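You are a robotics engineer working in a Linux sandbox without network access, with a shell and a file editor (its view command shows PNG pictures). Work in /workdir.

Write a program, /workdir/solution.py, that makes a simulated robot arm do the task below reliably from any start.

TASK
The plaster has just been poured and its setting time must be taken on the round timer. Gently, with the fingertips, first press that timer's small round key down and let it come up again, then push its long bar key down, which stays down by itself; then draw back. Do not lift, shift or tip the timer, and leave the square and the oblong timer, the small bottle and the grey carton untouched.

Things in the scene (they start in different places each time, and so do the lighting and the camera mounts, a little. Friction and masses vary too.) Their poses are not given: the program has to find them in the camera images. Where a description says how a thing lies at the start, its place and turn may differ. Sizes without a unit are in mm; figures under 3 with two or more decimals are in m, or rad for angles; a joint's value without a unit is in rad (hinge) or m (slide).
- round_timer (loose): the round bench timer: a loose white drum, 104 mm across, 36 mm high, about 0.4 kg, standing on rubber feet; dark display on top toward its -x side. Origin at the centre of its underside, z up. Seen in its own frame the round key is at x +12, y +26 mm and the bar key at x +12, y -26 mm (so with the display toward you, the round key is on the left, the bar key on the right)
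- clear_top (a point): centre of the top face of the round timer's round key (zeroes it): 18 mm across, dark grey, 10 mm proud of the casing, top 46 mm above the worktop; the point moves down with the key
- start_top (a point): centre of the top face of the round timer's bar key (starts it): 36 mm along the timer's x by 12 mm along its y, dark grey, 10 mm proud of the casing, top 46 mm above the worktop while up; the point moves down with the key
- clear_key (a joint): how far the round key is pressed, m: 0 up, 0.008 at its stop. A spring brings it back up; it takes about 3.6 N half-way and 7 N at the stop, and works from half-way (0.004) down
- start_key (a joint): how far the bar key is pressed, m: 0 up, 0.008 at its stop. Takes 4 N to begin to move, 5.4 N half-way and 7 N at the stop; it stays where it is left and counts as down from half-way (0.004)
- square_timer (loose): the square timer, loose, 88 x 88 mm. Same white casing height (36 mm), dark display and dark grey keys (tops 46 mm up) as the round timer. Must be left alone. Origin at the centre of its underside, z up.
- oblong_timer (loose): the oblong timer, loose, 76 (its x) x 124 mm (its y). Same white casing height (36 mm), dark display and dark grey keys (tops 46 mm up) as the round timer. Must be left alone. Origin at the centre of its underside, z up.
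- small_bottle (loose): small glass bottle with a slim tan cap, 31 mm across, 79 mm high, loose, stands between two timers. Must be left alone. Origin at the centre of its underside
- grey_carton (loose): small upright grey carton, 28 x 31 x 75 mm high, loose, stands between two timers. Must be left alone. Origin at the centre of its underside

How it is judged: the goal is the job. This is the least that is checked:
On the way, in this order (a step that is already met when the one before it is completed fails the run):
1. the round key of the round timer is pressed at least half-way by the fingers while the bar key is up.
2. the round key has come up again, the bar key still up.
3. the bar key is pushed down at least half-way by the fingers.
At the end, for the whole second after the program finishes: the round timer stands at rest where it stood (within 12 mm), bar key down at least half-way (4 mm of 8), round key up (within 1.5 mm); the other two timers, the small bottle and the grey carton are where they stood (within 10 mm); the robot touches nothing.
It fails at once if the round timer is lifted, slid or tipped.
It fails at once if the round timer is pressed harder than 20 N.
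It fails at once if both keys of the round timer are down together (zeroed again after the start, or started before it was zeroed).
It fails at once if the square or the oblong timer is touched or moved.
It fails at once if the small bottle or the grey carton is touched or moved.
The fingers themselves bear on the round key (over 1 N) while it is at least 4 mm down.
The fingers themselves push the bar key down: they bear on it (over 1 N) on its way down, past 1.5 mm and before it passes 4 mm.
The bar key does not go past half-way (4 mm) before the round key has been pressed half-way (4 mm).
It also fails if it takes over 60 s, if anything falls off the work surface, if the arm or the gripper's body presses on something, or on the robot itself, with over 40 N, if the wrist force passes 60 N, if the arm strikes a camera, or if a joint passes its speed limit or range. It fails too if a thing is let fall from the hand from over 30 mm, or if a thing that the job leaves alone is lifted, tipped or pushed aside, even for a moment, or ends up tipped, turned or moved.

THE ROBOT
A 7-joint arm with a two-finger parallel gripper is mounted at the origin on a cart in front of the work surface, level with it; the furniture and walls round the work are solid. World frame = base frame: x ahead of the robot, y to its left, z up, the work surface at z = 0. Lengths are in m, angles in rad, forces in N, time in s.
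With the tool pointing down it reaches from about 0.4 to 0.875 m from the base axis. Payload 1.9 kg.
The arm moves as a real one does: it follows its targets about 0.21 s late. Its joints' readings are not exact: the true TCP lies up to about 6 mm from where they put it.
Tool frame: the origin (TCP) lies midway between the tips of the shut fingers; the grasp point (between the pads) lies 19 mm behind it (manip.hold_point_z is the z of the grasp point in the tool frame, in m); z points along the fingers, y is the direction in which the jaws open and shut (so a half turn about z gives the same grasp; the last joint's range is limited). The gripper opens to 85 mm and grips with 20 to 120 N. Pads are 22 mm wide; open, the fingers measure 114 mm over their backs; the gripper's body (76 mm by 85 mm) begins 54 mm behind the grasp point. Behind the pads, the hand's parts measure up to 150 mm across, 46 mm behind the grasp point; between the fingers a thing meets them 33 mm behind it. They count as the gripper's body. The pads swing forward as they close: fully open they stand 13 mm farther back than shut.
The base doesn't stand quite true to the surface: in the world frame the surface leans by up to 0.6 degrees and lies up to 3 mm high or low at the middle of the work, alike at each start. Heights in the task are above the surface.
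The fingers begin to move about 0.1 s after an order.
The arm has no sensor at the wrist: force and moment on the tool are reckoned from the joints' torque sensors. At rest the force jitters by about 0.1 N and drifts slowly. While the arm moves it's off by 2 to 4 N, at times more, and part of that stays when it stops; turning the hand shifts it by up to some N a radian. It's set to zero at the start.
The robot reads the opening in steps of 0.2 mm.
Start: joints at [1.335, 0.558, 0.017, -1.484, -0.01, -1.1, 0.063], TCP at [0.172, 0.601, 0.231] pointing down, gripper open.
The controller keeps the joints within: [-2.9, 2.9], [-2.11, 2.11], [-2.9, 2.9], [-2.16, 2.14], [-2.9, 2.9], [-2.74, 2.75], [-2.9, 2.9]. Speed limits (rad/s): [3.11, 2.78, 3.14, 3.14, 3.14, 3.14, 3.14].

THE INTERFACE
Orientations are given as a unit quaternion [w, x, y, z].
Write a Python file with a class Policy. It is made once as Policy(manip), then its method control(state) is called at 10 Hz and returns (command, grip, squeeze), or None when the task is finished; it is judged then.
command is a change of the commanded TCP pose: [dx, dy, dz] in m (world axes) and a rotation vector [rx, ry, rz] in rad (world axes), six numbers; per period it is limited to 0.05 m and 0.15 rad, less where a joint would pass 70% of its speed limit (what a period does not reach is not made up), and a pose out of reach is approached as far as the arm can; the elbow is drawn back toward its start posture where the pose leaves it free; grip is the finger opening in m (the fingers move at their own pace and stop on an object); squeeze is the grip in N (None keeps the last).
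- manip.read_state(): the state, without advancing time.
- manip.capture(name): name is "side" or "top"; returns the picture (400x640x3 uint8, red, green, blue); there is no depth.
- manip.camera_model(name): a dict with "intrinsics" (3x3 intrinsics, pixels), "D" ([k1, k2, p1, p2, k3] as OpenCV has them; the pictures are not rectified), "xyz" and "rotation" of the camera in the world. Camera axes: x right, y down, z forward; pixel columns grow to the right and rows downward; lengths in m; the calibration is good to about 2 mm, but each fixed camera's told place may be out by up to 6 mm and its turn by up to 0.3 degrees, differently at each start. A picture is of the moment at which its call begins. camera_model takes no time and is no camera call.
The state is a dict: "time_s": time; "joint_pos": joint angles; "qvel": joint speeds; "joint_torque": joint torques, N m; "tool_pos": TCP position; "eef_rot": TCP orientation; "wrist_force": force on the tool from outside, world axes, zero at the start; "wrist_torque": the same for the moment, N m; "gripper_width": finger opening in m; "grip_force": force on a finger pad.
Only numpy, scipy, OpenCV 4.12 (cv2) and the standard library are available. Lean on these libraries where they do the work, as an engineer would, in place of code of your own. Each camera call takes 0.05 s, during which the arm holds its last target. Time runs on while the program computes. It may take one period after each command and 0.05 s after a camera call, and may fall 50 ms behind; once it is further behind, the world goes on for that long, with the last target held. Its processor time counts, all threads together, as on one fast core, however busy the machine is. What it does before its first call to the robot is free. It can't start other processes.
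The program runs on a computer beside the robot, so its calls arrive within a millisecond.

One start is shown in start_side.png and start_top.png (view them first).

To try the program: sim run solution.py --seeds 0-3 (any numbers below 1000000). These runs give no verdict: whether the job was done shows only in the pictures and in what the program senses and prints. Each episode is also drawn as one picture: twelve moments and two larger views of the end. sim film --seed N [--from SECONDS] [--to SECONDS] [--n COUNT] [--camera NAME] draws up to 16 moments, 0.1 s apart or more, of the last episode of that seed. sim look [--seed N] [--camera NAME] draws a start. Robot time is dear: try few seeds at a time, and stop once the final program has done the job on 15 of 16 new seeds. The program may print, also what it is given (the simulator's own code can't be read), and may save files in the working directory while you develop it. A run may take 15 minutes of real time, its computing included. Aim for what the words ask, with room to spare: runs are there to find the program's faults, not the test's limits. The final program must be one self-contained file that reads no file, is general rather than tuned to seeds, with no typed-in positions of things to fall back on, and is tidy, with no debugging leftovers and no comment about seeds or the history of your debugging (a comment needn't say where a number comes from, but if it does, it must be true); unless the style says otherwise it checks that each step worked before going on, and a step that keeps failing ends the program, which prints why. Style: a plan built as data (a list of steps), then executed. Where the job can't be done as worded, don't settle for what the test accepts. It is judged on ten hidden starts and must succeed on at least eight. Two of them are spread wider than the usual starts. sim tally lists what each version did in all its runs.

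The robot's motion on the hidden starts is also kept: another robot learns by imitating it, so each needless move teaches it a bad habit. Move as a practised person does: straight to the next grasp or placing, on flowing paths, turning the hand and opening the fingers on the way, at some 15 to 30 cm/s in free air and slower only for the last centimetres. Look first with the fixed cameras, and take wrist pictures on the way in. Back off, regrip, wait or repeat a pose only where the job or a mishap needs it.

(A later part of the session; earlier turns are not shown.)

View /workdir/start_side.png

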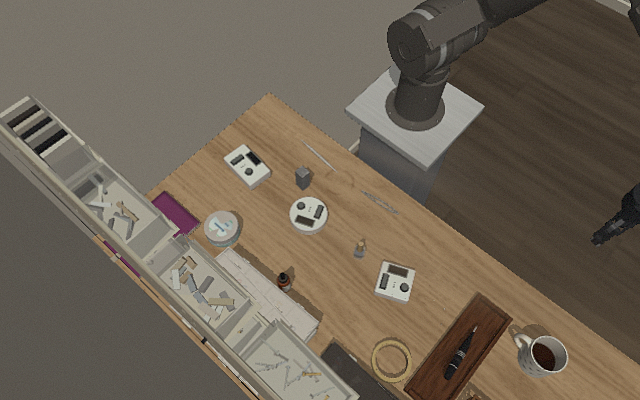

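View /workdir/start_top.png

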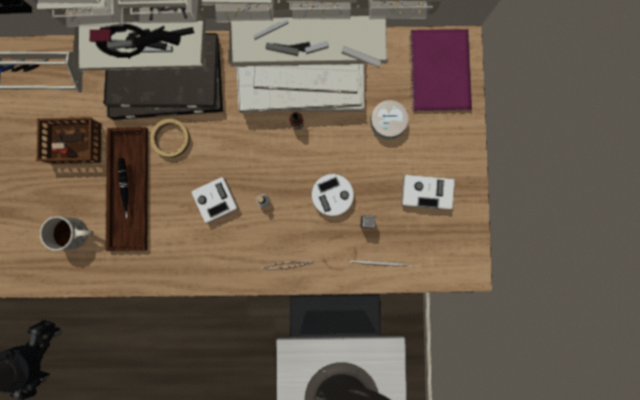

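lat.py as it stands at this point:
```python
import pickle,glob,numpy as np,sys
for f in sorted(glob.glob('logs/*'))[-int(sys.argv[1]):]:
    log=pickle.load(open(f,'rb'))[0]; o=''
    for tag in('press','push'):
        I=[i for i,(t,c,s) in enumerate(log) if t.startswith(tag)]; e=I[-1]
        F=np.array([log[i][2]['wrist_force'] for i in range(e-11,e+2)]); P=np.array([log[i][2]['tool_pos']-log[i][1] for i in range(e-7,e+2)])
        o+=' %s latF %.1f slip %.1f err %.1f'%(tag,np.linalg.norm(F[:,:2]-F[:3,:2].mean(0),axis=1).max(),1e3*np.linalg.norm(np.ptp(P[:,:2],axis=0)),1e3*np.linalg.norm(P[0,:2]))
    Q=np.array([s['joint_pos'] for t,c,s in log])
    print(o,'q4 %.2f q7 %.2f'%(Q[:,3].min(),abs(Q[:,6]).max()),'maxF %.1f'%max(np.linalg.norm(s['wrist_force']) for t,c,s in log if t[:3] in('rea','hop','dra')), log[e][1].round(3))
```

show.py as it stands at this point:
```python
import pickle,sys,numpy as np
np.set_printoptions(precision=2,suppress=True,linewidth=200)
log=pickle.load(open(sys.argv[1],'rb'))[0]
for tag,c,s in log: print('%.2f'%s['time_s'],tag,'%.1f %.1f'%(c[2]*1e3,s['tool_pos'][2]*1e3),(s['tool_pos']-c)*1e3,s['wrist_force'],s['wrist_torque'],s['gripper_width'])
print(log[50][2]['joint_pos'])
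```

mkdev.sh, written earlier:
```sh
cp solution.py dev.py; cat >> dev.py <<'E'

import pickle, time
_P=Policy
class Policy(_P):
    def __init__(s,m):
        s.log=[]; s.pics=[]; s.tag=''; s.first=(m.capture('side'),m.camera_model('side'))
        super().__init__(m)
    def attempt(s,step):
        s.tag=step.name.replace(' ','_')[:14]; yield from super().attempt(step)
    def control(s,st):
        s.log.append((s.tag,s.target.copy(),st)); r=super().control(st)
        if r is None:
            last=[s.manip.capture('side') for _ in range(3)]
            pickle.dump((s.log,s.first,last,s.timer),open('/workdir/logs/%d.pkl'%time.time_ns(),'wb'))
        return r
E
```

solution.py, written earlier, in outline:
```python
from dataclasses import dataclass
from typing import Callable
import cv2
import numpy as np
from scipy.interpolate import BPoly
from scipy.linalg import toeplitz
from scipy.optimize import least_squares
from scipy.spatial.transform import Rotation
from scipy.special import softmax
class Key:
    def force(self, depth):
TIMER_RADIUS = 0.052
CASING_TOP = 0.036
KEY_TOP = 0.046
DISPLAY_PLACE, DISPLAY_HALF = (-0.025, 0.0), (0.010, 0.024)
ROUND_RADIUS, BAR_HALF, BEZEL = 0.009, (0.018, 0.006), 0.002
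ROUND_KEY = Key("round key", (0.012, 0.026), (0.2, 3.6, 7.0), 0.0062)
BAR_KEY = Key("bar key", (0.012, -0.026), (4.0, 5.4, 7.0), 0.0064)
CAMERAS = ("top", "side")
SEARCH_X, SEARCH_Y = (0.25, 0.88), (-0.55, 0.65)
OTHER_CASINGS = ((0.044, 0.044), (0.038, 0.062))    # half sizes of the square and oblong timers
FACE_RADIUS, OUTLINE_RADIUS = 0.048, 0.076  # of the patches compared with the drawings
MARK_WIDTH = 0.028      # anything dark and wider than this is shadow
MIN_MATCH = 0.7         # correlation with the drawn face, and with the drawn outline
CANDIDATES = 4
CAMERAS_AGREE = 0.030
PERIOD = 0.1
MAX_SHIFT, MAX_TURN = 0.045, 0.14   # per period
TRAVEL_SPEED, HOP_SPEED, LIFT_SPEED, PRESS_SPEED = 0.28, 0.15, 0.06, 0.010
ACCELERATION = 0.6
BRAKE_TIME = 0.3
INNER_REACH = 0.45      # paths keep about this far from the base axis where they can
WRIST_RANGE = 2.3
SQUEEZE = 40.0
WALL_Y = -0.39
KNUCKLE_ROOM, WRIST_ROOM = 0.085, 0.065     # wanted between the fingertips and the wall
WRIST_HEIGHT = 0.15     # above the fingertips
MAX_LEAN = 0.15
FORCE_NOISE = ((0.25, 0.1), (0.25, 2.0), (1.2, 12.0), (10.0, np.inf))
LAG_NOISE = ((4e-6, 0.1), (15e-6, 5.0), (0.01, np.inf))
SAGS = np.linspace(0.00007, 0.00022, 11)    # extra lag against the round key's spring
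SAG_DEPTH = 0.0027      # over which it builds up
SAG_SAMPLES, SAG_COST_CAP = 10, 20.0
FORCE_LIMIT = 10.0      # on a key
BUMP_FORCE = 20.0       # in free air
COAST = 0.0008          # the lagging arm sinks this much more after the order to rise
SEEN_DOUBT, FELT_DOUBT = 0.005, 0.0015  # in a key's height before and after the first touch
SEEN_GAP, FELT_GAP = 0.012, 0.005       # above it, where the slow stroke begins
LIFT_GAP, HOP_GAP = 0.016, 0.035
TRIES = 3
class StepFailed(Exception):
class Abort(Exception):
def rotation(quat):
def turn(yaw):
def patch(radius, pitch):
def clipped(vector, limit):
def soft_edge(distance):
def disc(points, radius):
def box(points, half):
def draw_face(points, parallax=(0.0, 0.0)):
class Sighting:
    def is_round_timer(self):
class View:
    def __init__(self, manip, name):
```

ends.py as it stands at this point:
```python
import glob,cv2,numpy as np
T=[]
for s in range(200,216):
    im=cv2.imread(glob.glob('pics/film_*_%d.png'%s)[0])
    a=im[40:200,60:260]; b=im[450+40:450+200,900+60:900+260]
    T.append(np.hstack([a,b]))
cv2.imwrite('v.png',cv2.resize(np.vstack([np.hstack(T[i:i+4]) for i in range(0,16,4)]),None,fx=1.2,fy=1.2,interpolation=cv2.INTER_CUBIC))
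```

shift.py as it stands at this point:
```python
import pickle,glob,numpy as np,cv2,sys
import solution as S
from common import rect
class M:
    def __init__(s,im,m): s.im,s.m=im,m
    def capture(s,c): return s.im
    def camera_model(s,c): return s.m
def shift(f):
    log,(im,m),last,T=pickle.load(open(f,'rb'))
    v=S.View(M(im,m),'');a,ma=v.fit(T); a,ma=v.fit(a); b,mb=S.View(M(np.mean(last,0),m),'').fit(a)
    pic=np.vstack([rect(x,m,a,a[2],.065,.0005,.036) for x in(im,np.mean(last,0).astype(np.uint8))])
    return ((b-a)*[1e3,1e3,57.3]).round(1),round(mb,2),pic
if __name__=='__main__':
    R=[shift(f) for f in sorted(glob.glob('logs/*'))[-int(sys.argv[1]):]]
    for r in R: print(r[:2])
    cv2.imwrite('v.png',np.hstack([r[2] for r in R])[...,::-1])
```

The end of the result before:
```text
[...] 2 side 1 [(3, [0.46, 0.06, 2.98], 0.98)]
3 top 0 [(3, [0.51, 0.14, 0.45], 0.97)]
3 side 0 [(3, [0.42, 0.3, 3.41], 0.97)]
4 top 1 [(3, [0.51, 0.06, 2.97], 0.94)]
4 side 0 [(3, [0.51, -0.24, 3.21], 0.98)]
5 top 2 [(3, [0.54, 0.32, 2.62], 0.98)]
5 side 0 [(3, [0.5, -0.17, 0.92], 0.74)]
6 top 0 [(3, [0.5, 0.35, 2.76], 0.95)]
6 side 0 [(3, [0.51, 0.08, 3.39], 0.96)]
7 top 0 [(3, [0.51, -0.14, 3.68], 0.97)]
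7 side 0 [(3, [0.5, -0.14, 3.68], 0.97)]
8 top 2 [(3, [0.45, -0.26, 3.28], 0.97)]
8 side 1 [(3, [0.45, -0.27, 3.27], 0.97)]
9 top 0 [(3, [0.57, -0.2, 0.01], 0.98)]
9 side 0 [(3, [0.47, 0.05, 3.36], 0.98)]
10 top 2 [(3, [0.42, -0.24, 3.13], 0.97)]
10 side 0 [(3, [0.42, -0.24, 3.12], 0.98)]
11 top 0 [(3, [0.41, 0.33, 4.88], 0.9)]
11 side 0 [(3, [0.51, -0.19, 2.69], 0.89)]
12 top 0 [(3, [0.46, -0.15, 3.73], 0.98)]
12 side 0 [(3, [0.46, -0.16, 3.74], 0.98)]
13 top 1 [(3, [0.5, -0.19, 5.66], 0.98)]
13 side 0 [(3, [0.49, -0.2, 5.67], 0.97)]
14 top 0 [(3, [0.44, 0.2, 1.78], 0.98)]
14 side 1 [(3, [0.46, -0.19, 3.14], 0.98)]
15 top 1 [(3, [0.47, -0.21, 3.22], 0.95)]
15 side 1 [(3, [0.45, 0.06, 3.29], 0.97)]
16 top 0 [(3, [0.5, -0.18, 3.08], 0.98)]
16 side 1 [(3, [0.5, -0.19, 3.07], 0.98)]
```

```bash
cd /workdir; sed -i 's/^The two fixed cameras give the timer.s place and turn. The height/The two fixed cameras give the timer'"'"'s place and turn. The height/' solution.py; for r in 203 300-303 304-307 308-311 312-315; do sim run solution.py --seeds $r | grep -v -e printed -e drawn; done | sed 's/(forces smoothed.*limit)//' ; sed -i 's/range(200,216)/range(300,316)/' ends.py; python3 ends.py
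```

View /workdir/v.png

```text
seed 203: ran (11.16 s, 0.26 s of it while the program computed)
  peaks : {'wrist_N': 8.41, 'joint_speed': 0.22}
    Pressed the round key 6.5 mm with 5.5 N; its top was at 43.7 mm.
    Pressed the bar key 6.4 mm with 6.7 N; its top was at 43.6 mm.
    Done: the round timer is zeroed and started.
1 run
seed 300: ran (11.03 s, 0.23 s of it while the program computed)
  peaks : {'wrist_N': 8.31, 'joint_speed': 0.15}
    Pressed the round key 6.0 mm with 5.5 N; its top was at 43.2 mm.
    Pressed the bar key 6.1 mm with 6.4 N; its top was at 43.2 mm.
    Done: the round timer is zeroed and started.
seed 301: ran (11.92 s, 0.22 s of it while the program computed)
  peaks : {'wrist_N': 6.98, 'joint_speed': 0.22}
    Pressed the round key 6.4 mm with 4.0 N; its top was at 44.6 mm.
    Pressed the bar key 6.2 mm with 6.5 N; its top was at 45.0 mm.
    Done: the round timer is zeroed and started.
seed 302: ran (11.46 s, 0.26 s of it while the program computed)
  peaks : {'wrist_N': 6.36, 'joint_speed': 0.18}
    Pressed the round key 6.7 mm with 5.8 N; its top was at 43.8 mm.
    Pressed the bar key 6.3 mm with 5.4 N; its top was at 43.6 mm.
    Done: the round timer is zeroed and started.
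seed 303: ran (12.37 s, 0.27 s of it while the program computed)
  peaks : {'wrist_N': 8.2, 'joint_speed': 0.27}
    Pressed the round key 6.3 mm with 5.0 N; its top was at 44.6 mm.
    Pressed the bar key 6.7 mm with 5.1 N; its top was at 44.9 mm.
    Done: the round timer is zeroed and started.
4 run
seed 304: ran (10.92 s, 0.22 s of it while the program computed)
  peaks : {'wrist_N': 8.26, 'joint_speed': 0.2}
    Pressed the round key 5.8 mm with 4.3 N; its top was at 44.0 mm.
    Pressed the bar key 6.5 mm with 6.1 N; its top was at 43.9 mm.
    Done: the round timer is zeroed and started.
seed 305: ran (11.54 s, 0.14 s of it while the program computed)
  peaks : {'wrist_N': 6.57, 'joint_speed': 0.18}
    Pressed the round key 6.5 mm with 5.4 N; its top was at 43.7 mm.
    Pressed the bar key 6.1 mm with 6.0 N; its top was at 44.3 mm.
    Done: the round timer is zeroed and started.
seed 306: ran (10.52 s, 0.23 s of it while the program computed)
  peaks : {'wrist_N': 6.73, 'joint_speed': 0.15}
    Pressed the round key 6.6 mm with 5.0 N; its top was at 42.8 mm.
    Pressed the bar key 6.2 mm with 6.1 N; its top was at 43.2 mm.
    Done: the round timer is zeroed and started.
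seed 307: ran (12.65 s, 0.25 s of it while the program computed)
  peaks : {'wrist_N': 8.02, 'joint_speed': 0.19}
    Pressed the round key 6.2 mm with 5.2 N; its top was at 44.4 mm.
    Pressed the bar key 6.2 mm with 5.8 N; its top was at 45.0 mm.
    Done: the round timer is zeroed and started.
4 run
seed 308: ran (11.32 s, 0.23 s of it while the program computed)
  peaks : {'wrist_N': 6.76, 'joint_speed': 0.14}
    Pressed the round key 6.9 mm with 5.3 N; its top was at 43.9 mm.
    Pressed the bar key 6.2 mm with 6.1 N; its top was at 43.3 mm.
    Done: the round timer is zeroed and started.
seed 309: ran (11.89 s, 0.19 s of it while the program computed)
  peaks : {'wrist_N': 6.56, 'joint_speed': 0.34}
    Pressed the round key 6.4 mm with 4.2 N; its top was at 44.6 mm.
    Pressed the bar key 6.5 mm with 6.0 N; its top was at 44.0 mm.
    Done: the round timer is zeroed and started.
seed 310: ran (10.81 s, 0.21 s of it while the program computed)
  peaks : {'wrist_N': 6.26, 'joint_speed': 0.14}
    Pressed the round key 5.9 mm with 4.9 N; its top was at 42.9 mm.
    Pressed the bar key 6.4 mm with 6.0 N; its top was at 42.8 mm.
    Done: the round timer is zeroed and started.
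seed 311: ran (10.66 s, 0.26 s of it while the program computed)
  peaks : {'wrist_N': 6.99, 'joint_speed': 0.2}
    Pressed the round key 6.5 mm with 5.3 N; its top was at 42.8 mm.
    Pressed the bar key 6.3 mm with 5.6 N; its top was at 43.2 mm.
    Done: the round timer is zeroed and started.
4 run
seed 312: ran (11.59 s, 0.29 s of it while the program computed)
  peaks : {'wrist_N': 8.18, 'joint_speed': 0.36}
    Pressed the round key 6.1 mm with 5.5 N; its top was at 44.3 mm.
    Pressed the bar key 6.6 mm with 6.5 N; its top was at 44.4 mm.
    Done: the round timer is zeroed and started.
seed 313: ran (10.97 s, 0.28 s of it while the program computed)
  peaks : {'wrist_N': 6.84, 'joint_speed': 0.21}
    Pressed the round key 6.0 mm with 4.5 N; its top was at 42.2 mm.
    Pressed the bar key 6.2 mm with 5.7 N; its top was at 42.7 mm.
    Done: the round timer is zeroed and started.
seed 314: ran (12.05 s, 0.15 s of it while the program computed)
  peaks : {'wrist_N': 5.92, 'joint_speed': 0.2}
    Pressed the round key 6.4 mm with 4.8 N; its top was at 44.6 mm.
    Pressed the bar key 6.1 mm with 5.1 N; its top was at 44.9 mm.
    Done: the round timer is zeroed and started.
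seed 315: ran (10.87 s, 0.27 s of it while the program computed)
  peaks : {'wrist_N': 6.68, 'joint_speed': 0.47}
    Pressed the round key 6.0 mm with 4.3 N; its top was at 43.2 mm.
    Pressed the bar key 6.1 mm with 6.5 N; its top was at 43.7 mm.
    Done: the round timer is zeroed and started.
4 run
```

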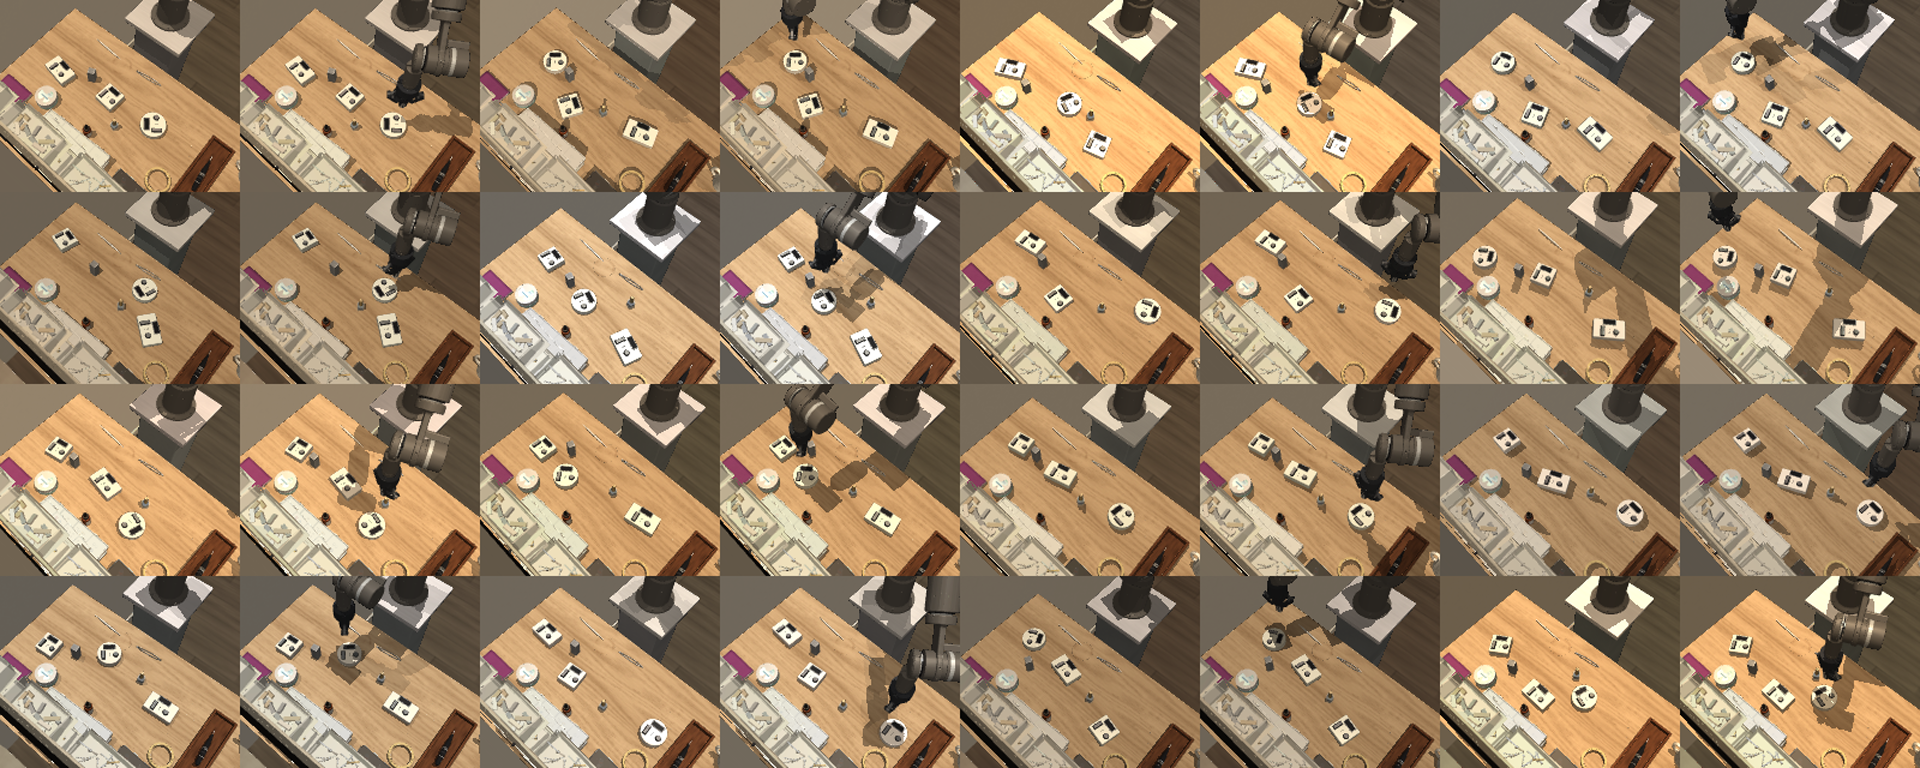

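```bash
cd /workdir; sim tally | tail -30; grep -n -i -E "seed|open\(|pickle|debug|grid\(|PATCH_RADIUS" solution.py; for n in $(grep -oE "\b[A-Z][A-Z_]{3,}\b" solution.py | sort | uniq -c | awk '$1==1{print $2}'); do echo once: $n; done; wc -l solution.py
```

```text
versions 1-1: 17 runs
version 2, exp.py: 1 runs, on seeds 0; peak wrist force 34 N, highest fall 0 mm, largest shift of a thing to be left alone 0 mm
version 3, dev.py: 3 runs, on seeds 0-2; peak wrist force 22 N, highest fall 0 mm, largest shift of a thing to be left alone 0 mm
version 4, dev.py: 4 runs, on seeds 0-3; peak wrist force 7 N, highest fall 0 mm, largest shift of a thing to be left alone 0 mm
version 5, dev.py: 6 runs, on seeds 5,11,13-15,107; peak wrist force 10 N, highest fall 0 mm, largest shift of a thing to be left alone 0 mm
version 6, reach.py: 1 runs, on seeds 7; peak wrist force 1 N, highest fall 0 mm, largest shift of a thing to be left alone 0 mm
version 7, retry.py: 1 runs, on seeds 8; peak wrist force 8 N, highest fall 0 mm, largest shift of a thing to be left alone 0 mm
version 8, solution.py: 16 runs, on seeds 100-115; peak wrist force 10 N, highest fall 0 mm, largest shift of a thing to be left alone 1 mm
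version 9, reach.py: 1 runs, on seeds 0; peak wrist force 11 N, highest fall 0 mm, largest shift of a thing to be left alone 0 mm
version 10, reach.py: 1 runs, on seeds 0; peak wrist force 1 N, highest fall 0 mm, largest shift of a thing to be left alone 0 mm
version 11, dev.py: 1 runs, on seeds 107; peak wrist force 7 N, highest fall 0 mm, largest shift of a thing to be left alone 0 mm
version 12, solution.py: 16 runs, on seeds 200-215; peak wrist force 8 N, highest fall 0 mm, largest shift of a thing to be left alone 0 mm
version 13, solution.py as it stands: 17 runs, on seeds 203,300-315; peak wrist force 8 N, highest fall 0 mm, largest shift of a thing to be left alone 0 mm
102:    return np.stack(np.meshgrid(ticks, ticks, indexing="ij"), -1)
once: BORDER_REPLICATE
once: FILLED
once: INTER_LINEAR
once: MORPH_CLOSE
once: MORPH_ELLIPSE
once: TM_CCOEFF_NORMED
467 solution.py
```

```bash
cd /workdir; sim tally --help; cat > ends2.py <<'E'
import glob,cv2,numpy as np
T=[]
for s in range(100,116):
    im=cv2.imread(glob.glob('pics/film_[34][97]_%d.png'%s)[0])
    a=im[50:200,60:230]; b=im[225+50:225+200,60:230]; c=im[50:200,360:530]; e=im[450+50:450+200,960:1130]
    T.append(np.hstack([a,np.clip(cv2.absdiff(a,e).astype(int)*6,0,255).astype(np.uint8)]))
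cv2.imwrite('v.png',cv2.resize(np.vstack([np.hstack(T[i:i+4]) for i in range(0,16,4)]),None,fx=1.45,fy=1.45,interpolation=cv2.INTER_CUBIC))
E
python3 ends2.py
```

View /workdir/v.png

```text
usage: sim tally [-h] [program]

positional arguments:
  program

options:
  -h, --help  show this help message and exit
```

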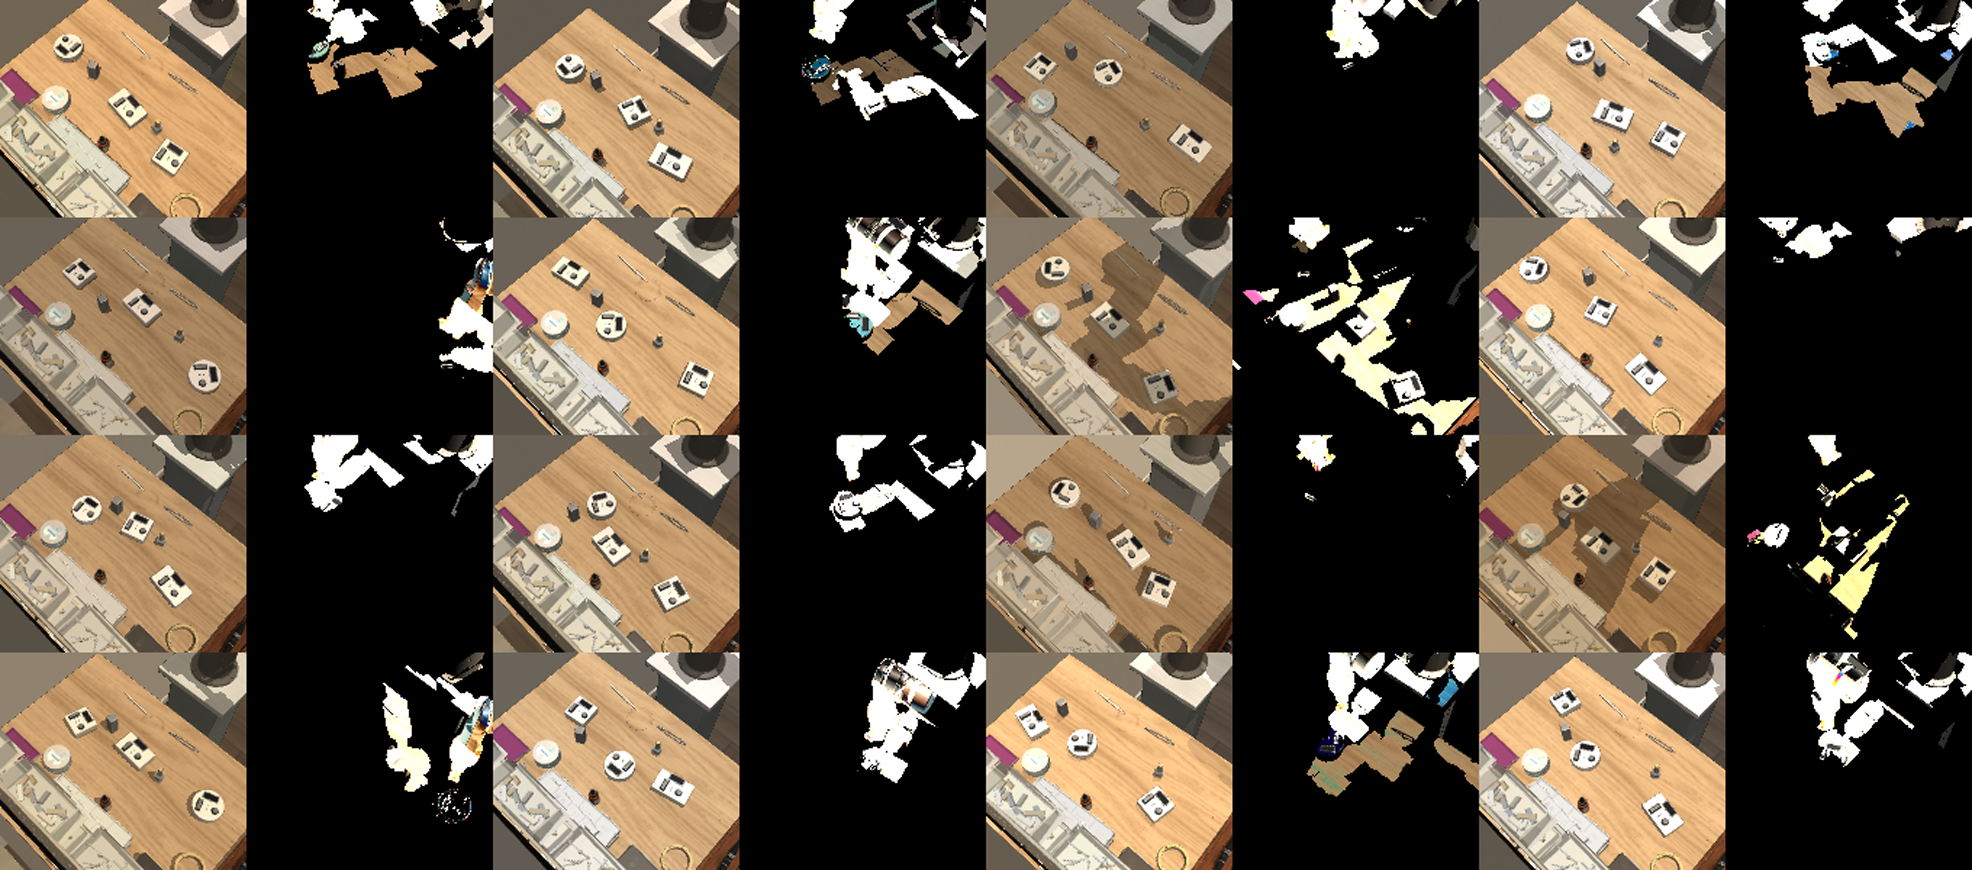

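```bash
cd /workdir; sh mkdev.sh; sim run dev.py --seeds 112 | grep -v drawn; sim tally | tail -2; python3 lat.py 1; sed -i 's/import solution as S/import solution_v1 as S/' shift.py; python3 shift.py 1; python3 show.py $(ls logs/*|tail -1) | grep -e press -e let_ -e push -e lift | cut -c1-75 | tail -32
```

```text
seed 112: ran (10.87 s, 0.28 s of it while the program computed)
  peaks (forces smoothed over 0.04 s; joint_speed as a share of its limit): {'wrist_N': 7.29, 'joint_speed': 0.28}
  printed:
    Pressed the round key 6.1 mm with 4.1 N; its top was at 42.9 mm.
    Pressed the bar key 6.0 mm with 6.9 N; its top was at 43.3 mm.
    Done: the round timer is zeroed and started.
1 run
version 13, solution.py as it stands: 17 runs, on seeds 203,300-315; peak wrist force 8 N, highest fall 0 mm, largest shift of a thing to be left alone 0 mm
version 14, dev.py: 1 runs, on seeds 112; peak wrist force 7 N, highest fall 0 mm, largest shift of a thing to be left alone 0 mm
 press latF 5.1 slip 1.5 err 1.2 push latF 5.4 slip 2.4 err 1.7 q4 -1.80 q7 1.30 maxF 2.7 [0.488 0.315 0.047]
(array([-0.1,  0.6,  0.2]), np.float64(0.93))
4.22 press_the_roun 45.0 47.3 [-0.73 -0.46  2.27] [ 0.93 -0.14  1.31] [-0.1
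4.33 press_the_roun 44.0 46.2 [-0.79 -0.51  2.24] [ 1.59 -0.35  0.97] [-0.1
4.42 press_the_roun 43.0 45.2 [-0.84 -0.56  2.21] [ 1.35 -0.1   1.13] [-0.0
4.53 press_the_roun 42.0 44.2 [-0.89 -0.6   2.19] [ 1.06 -0.15  1.29] [-0.1
4.62 press_the_roun 41.0 43.2 [-0.93 -0.64  2.17] [ 1.33 -0.03  0.91] [-0.0
4.72 press_the_roun 40.0 42.2 [-0.95 -0.66  2.17] [ 1.16 -0.28  1.95] [-0.1
4.83 press_the_roun 39.0 41.2 [-0.95 -0.66  2.2 ] [ 1.31 -0.32  2.88] [-0.1
4.92 press_the_roun 38.0 40.2 [-0.96 -0.67  2.23] [ 1.41 -0.44  3.11] [-0.0
5.03 press_the_roun 37.0 39.5 [-0.76 -0.53  2.46] [-1.01 -2.07  3.39] [-0.3
5.12 press_the_roun 36.0 38.6 [-0.46 -0.3   2.59] [-1.42 -2.57  4.15] [-0.4
5.22 press_the_roun 35.0 37.6 [-0.38 -0.24  2.62] [-2.1  -3.46  4.88] [-0.5
5.33 press_the_roun 41.0 36.9 [-0.37 -0.24 -4.13] [-2.45 -3.16  5.25] [-0.5
5.42 press_the_roun 47.0 37.2 [ 0.09  0.14 -9.8 ] [-2.72 -3.26  4.95] [-0.5
5.53 let_the_round_ 53.0 39.2 [  0.17   0.25 -13.83] [-0.28 -0.82  1.95] [-
5.62 let_the_round_ 58.9 45.2 [  0.2    0.38 -13.75] [ 0.19  0.31 -1.37] [0
6.72 push_the_bar_k 46.9 50.7 [0.14 0.42 3.73] [0.15 0.17 0.49] [-0.02 -0.0
6.83 push_the_bar_k 45.9 49.3 [0.37 0.17 3.33] [ 0.17 -0.11  0.66] [-0.05 -
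6.92 push_the_bar_k 44.9 48.1 [ 0.54 -0.08  3.13] [ 0.61 -0.32  1.19] [-0.1
7.03 push_the_bar_k 43.9 46.9 [ 0.67 -0.34  2.98] [0.68 0.3  1.59] [-0.13 -
7.12 push_the_bar_k 42.9 45.8 [ 0.79 -0.59  2.87] [0.91 0.59 1.3 ] [-0.08 -
7.22 push_the_bar_k 41.9 44.8 [ 0.92 -0.83  2.81] [1.   1.03 1.63] [-0.09 -
7.33 push_the_bar_k 40.9 43.7 [ 1.04 -1.05  2.77] [1.09 0.98 1.38] [-0.08 -
7.42 push_the_bar_k 39.9 42.8 [ 1.15 -1.22  2.82] [-0.17  1.63  5.91] [ 0.0
7.53 push_the_bar_k 38.9 41.9 [ 1.14 -1.17  2.97] [ 0.37 -0.24  5.9 ] [-0.3
7.62 push_the_bar_k 37.9 41.0 [ 1.13 -1.11  3.06] [ 0.31 -2.17  5.67] [-0.5
7.72 push_the_bar_k 36.9 40.0 [ 1.12 -1.06  3.06] [ 0.9  -4.14  6.62] [-0.9
7.83 push_the_bar_k 35.9 39.0 [ 1.05 -0.54  3.01] [ 1.42 -4.29  6.81] [-0.9
7.92 push_the_bar_k 34.9 38.0 [ 1.05 -0.47  3.05] [ 0.96 -4.75  7.73] [-1.0
8.03 push_the_bar_k 40.9 37.2 [ 1.02 -0.49 -3.7 ] [ 1.66 -4.28  8.27] [-0.9
8.12 push_the_bar_k 46.9 37.3 [ 0.9  -0.38 -9.68] [ 1.98 -3.36  6.31] [-0.7
8.22 lift_off_the_b 52.9 38.5 [ -1.07  -0.57 -14.41] [0.16 0.03 0.54] [-0.1
8.32 lift_off_the_b 58.9 44.0 [ -2.56  -0.8  -14.99] [ 0.91 -0.52 -0.63] [0
```

```bash
cd /workdir; mkdir -p cmp; for s in $(seq 100 115); do p=$(sim film --seed $s --from 0 --to 30 --n 2 --camera side | sed 's/picture: //'); cp $p cmp/$s.png; done; python3 -c "
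import cv2,numpy as np
T=[]
for s in range(100,116):
    im=cv2.imread('cmp/%d.png'%s).astype(float); 
    if s==100: print(im.shape)
    w=im.shape[1]//2 if im[:,-20:].std()>1 else 300; k=w/300
    a,b=[im[int(55*k):int(195*k),o+int(75*k):o+int(225*k)] for o in(0,w)]
    c=lambda x:(x[...,0]+5)/(x[...,2]+5)
    o=a*0.6; o[abs(c(a)-c(b))>0.17]=(0,0,255); T.append(cv2.resize(o.astype(np.uint8),(450,420),interpolation=cv2.INTER_NEAREST))
cv2.imwrite('v.png',np.vstack([np.hstack(T[i:i+4]) for i in range(0,16,4)]))"
```

View /workdir/v.png

```text
(450, 1200, 3)
```

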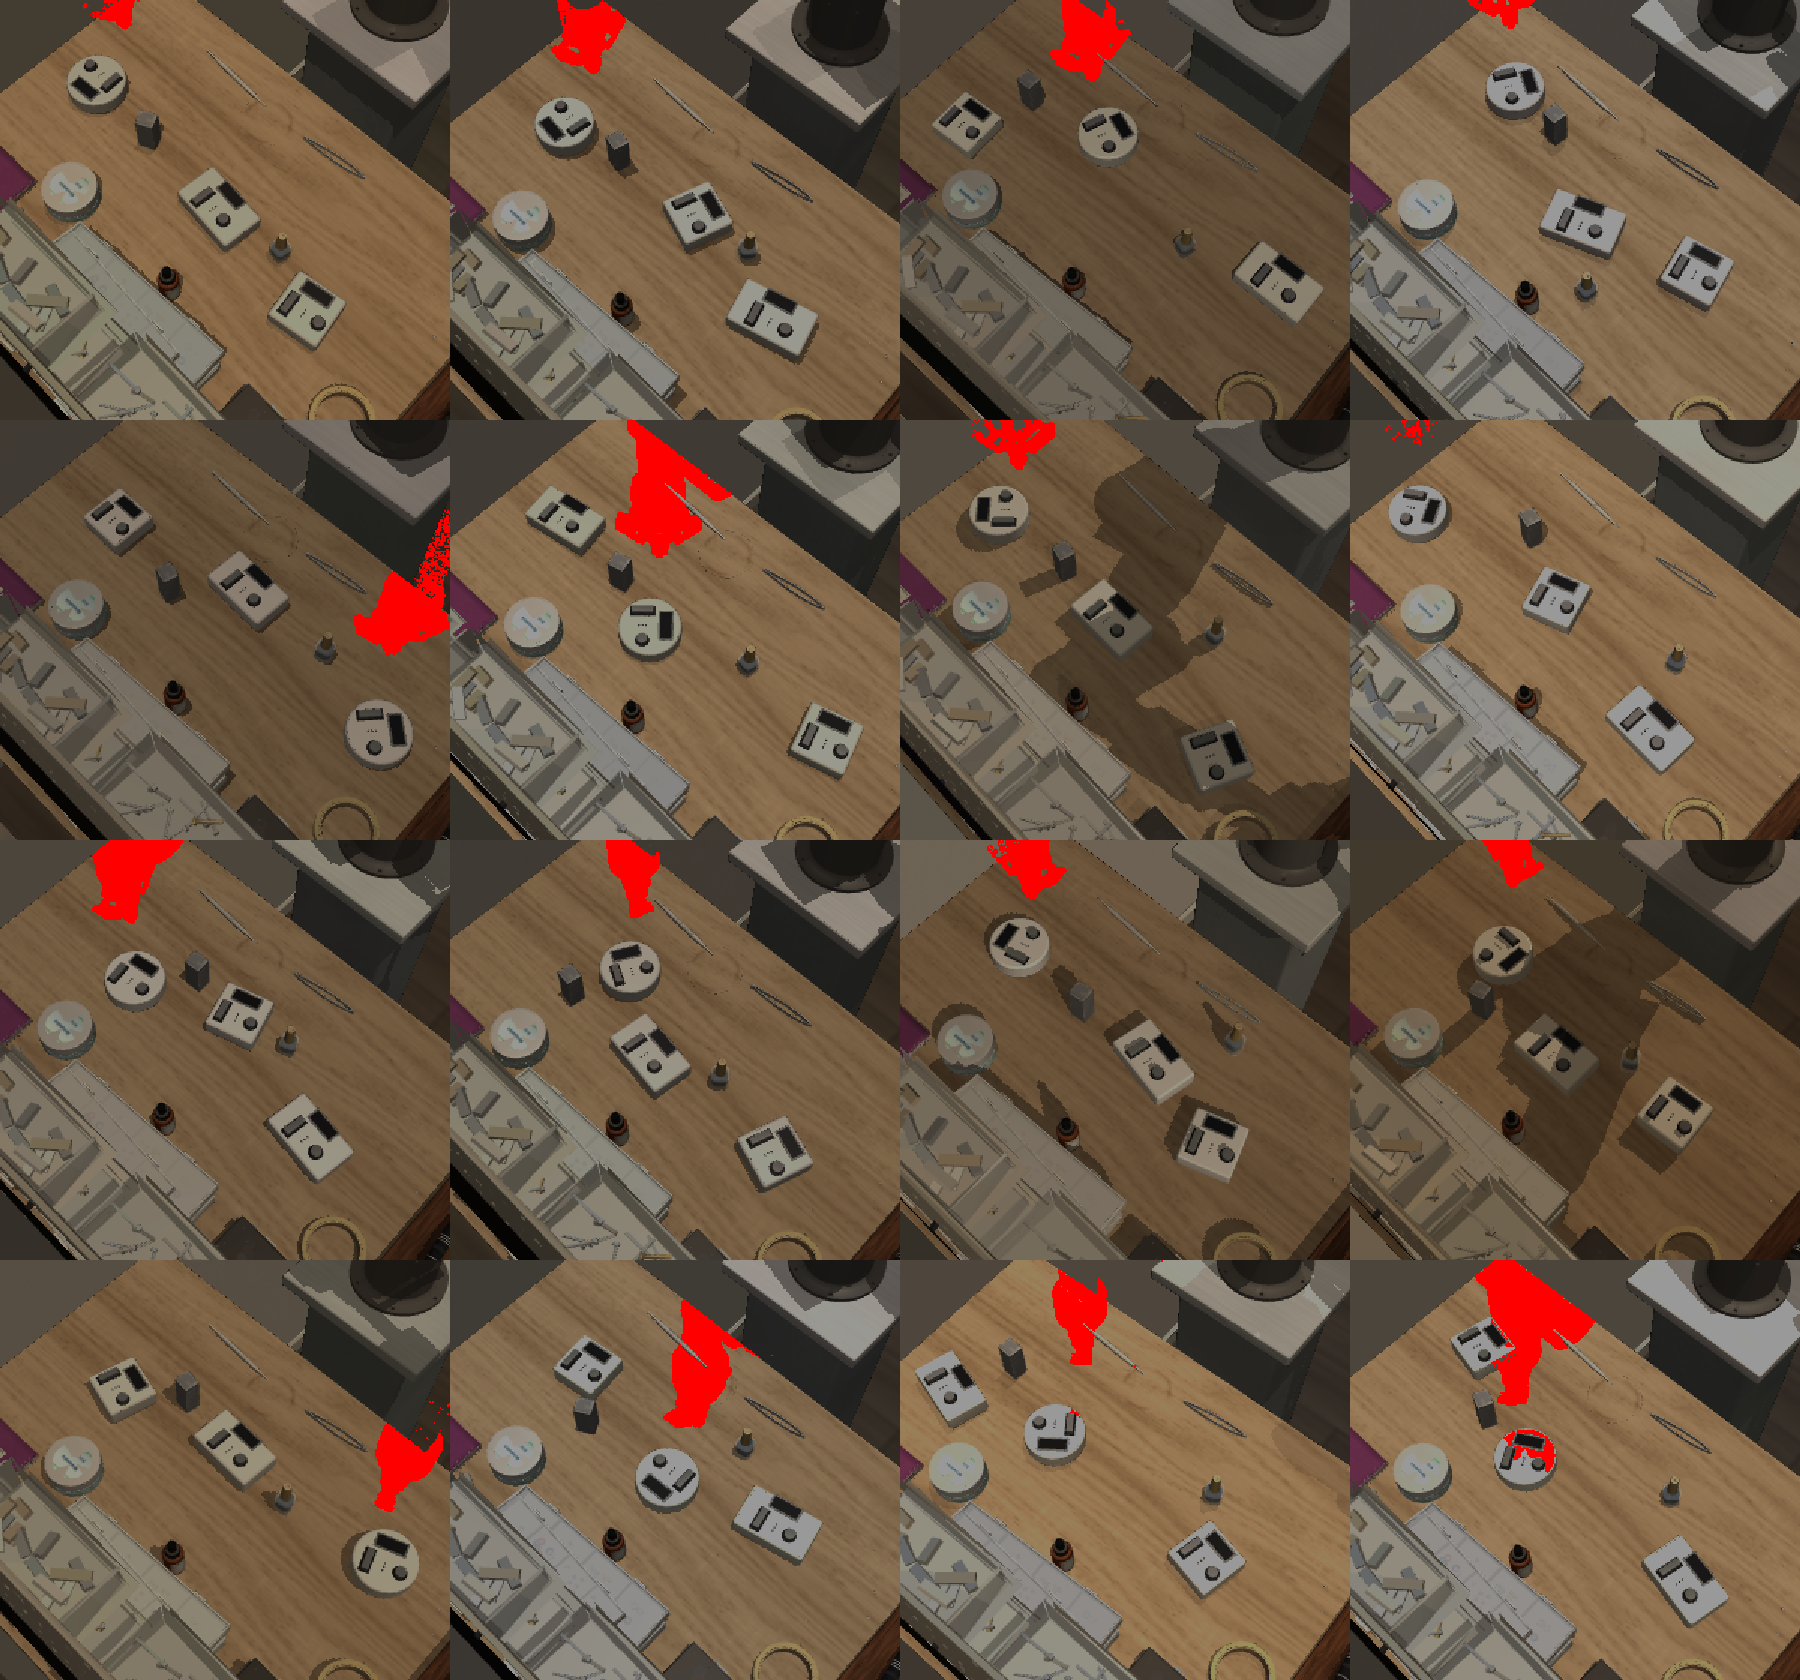

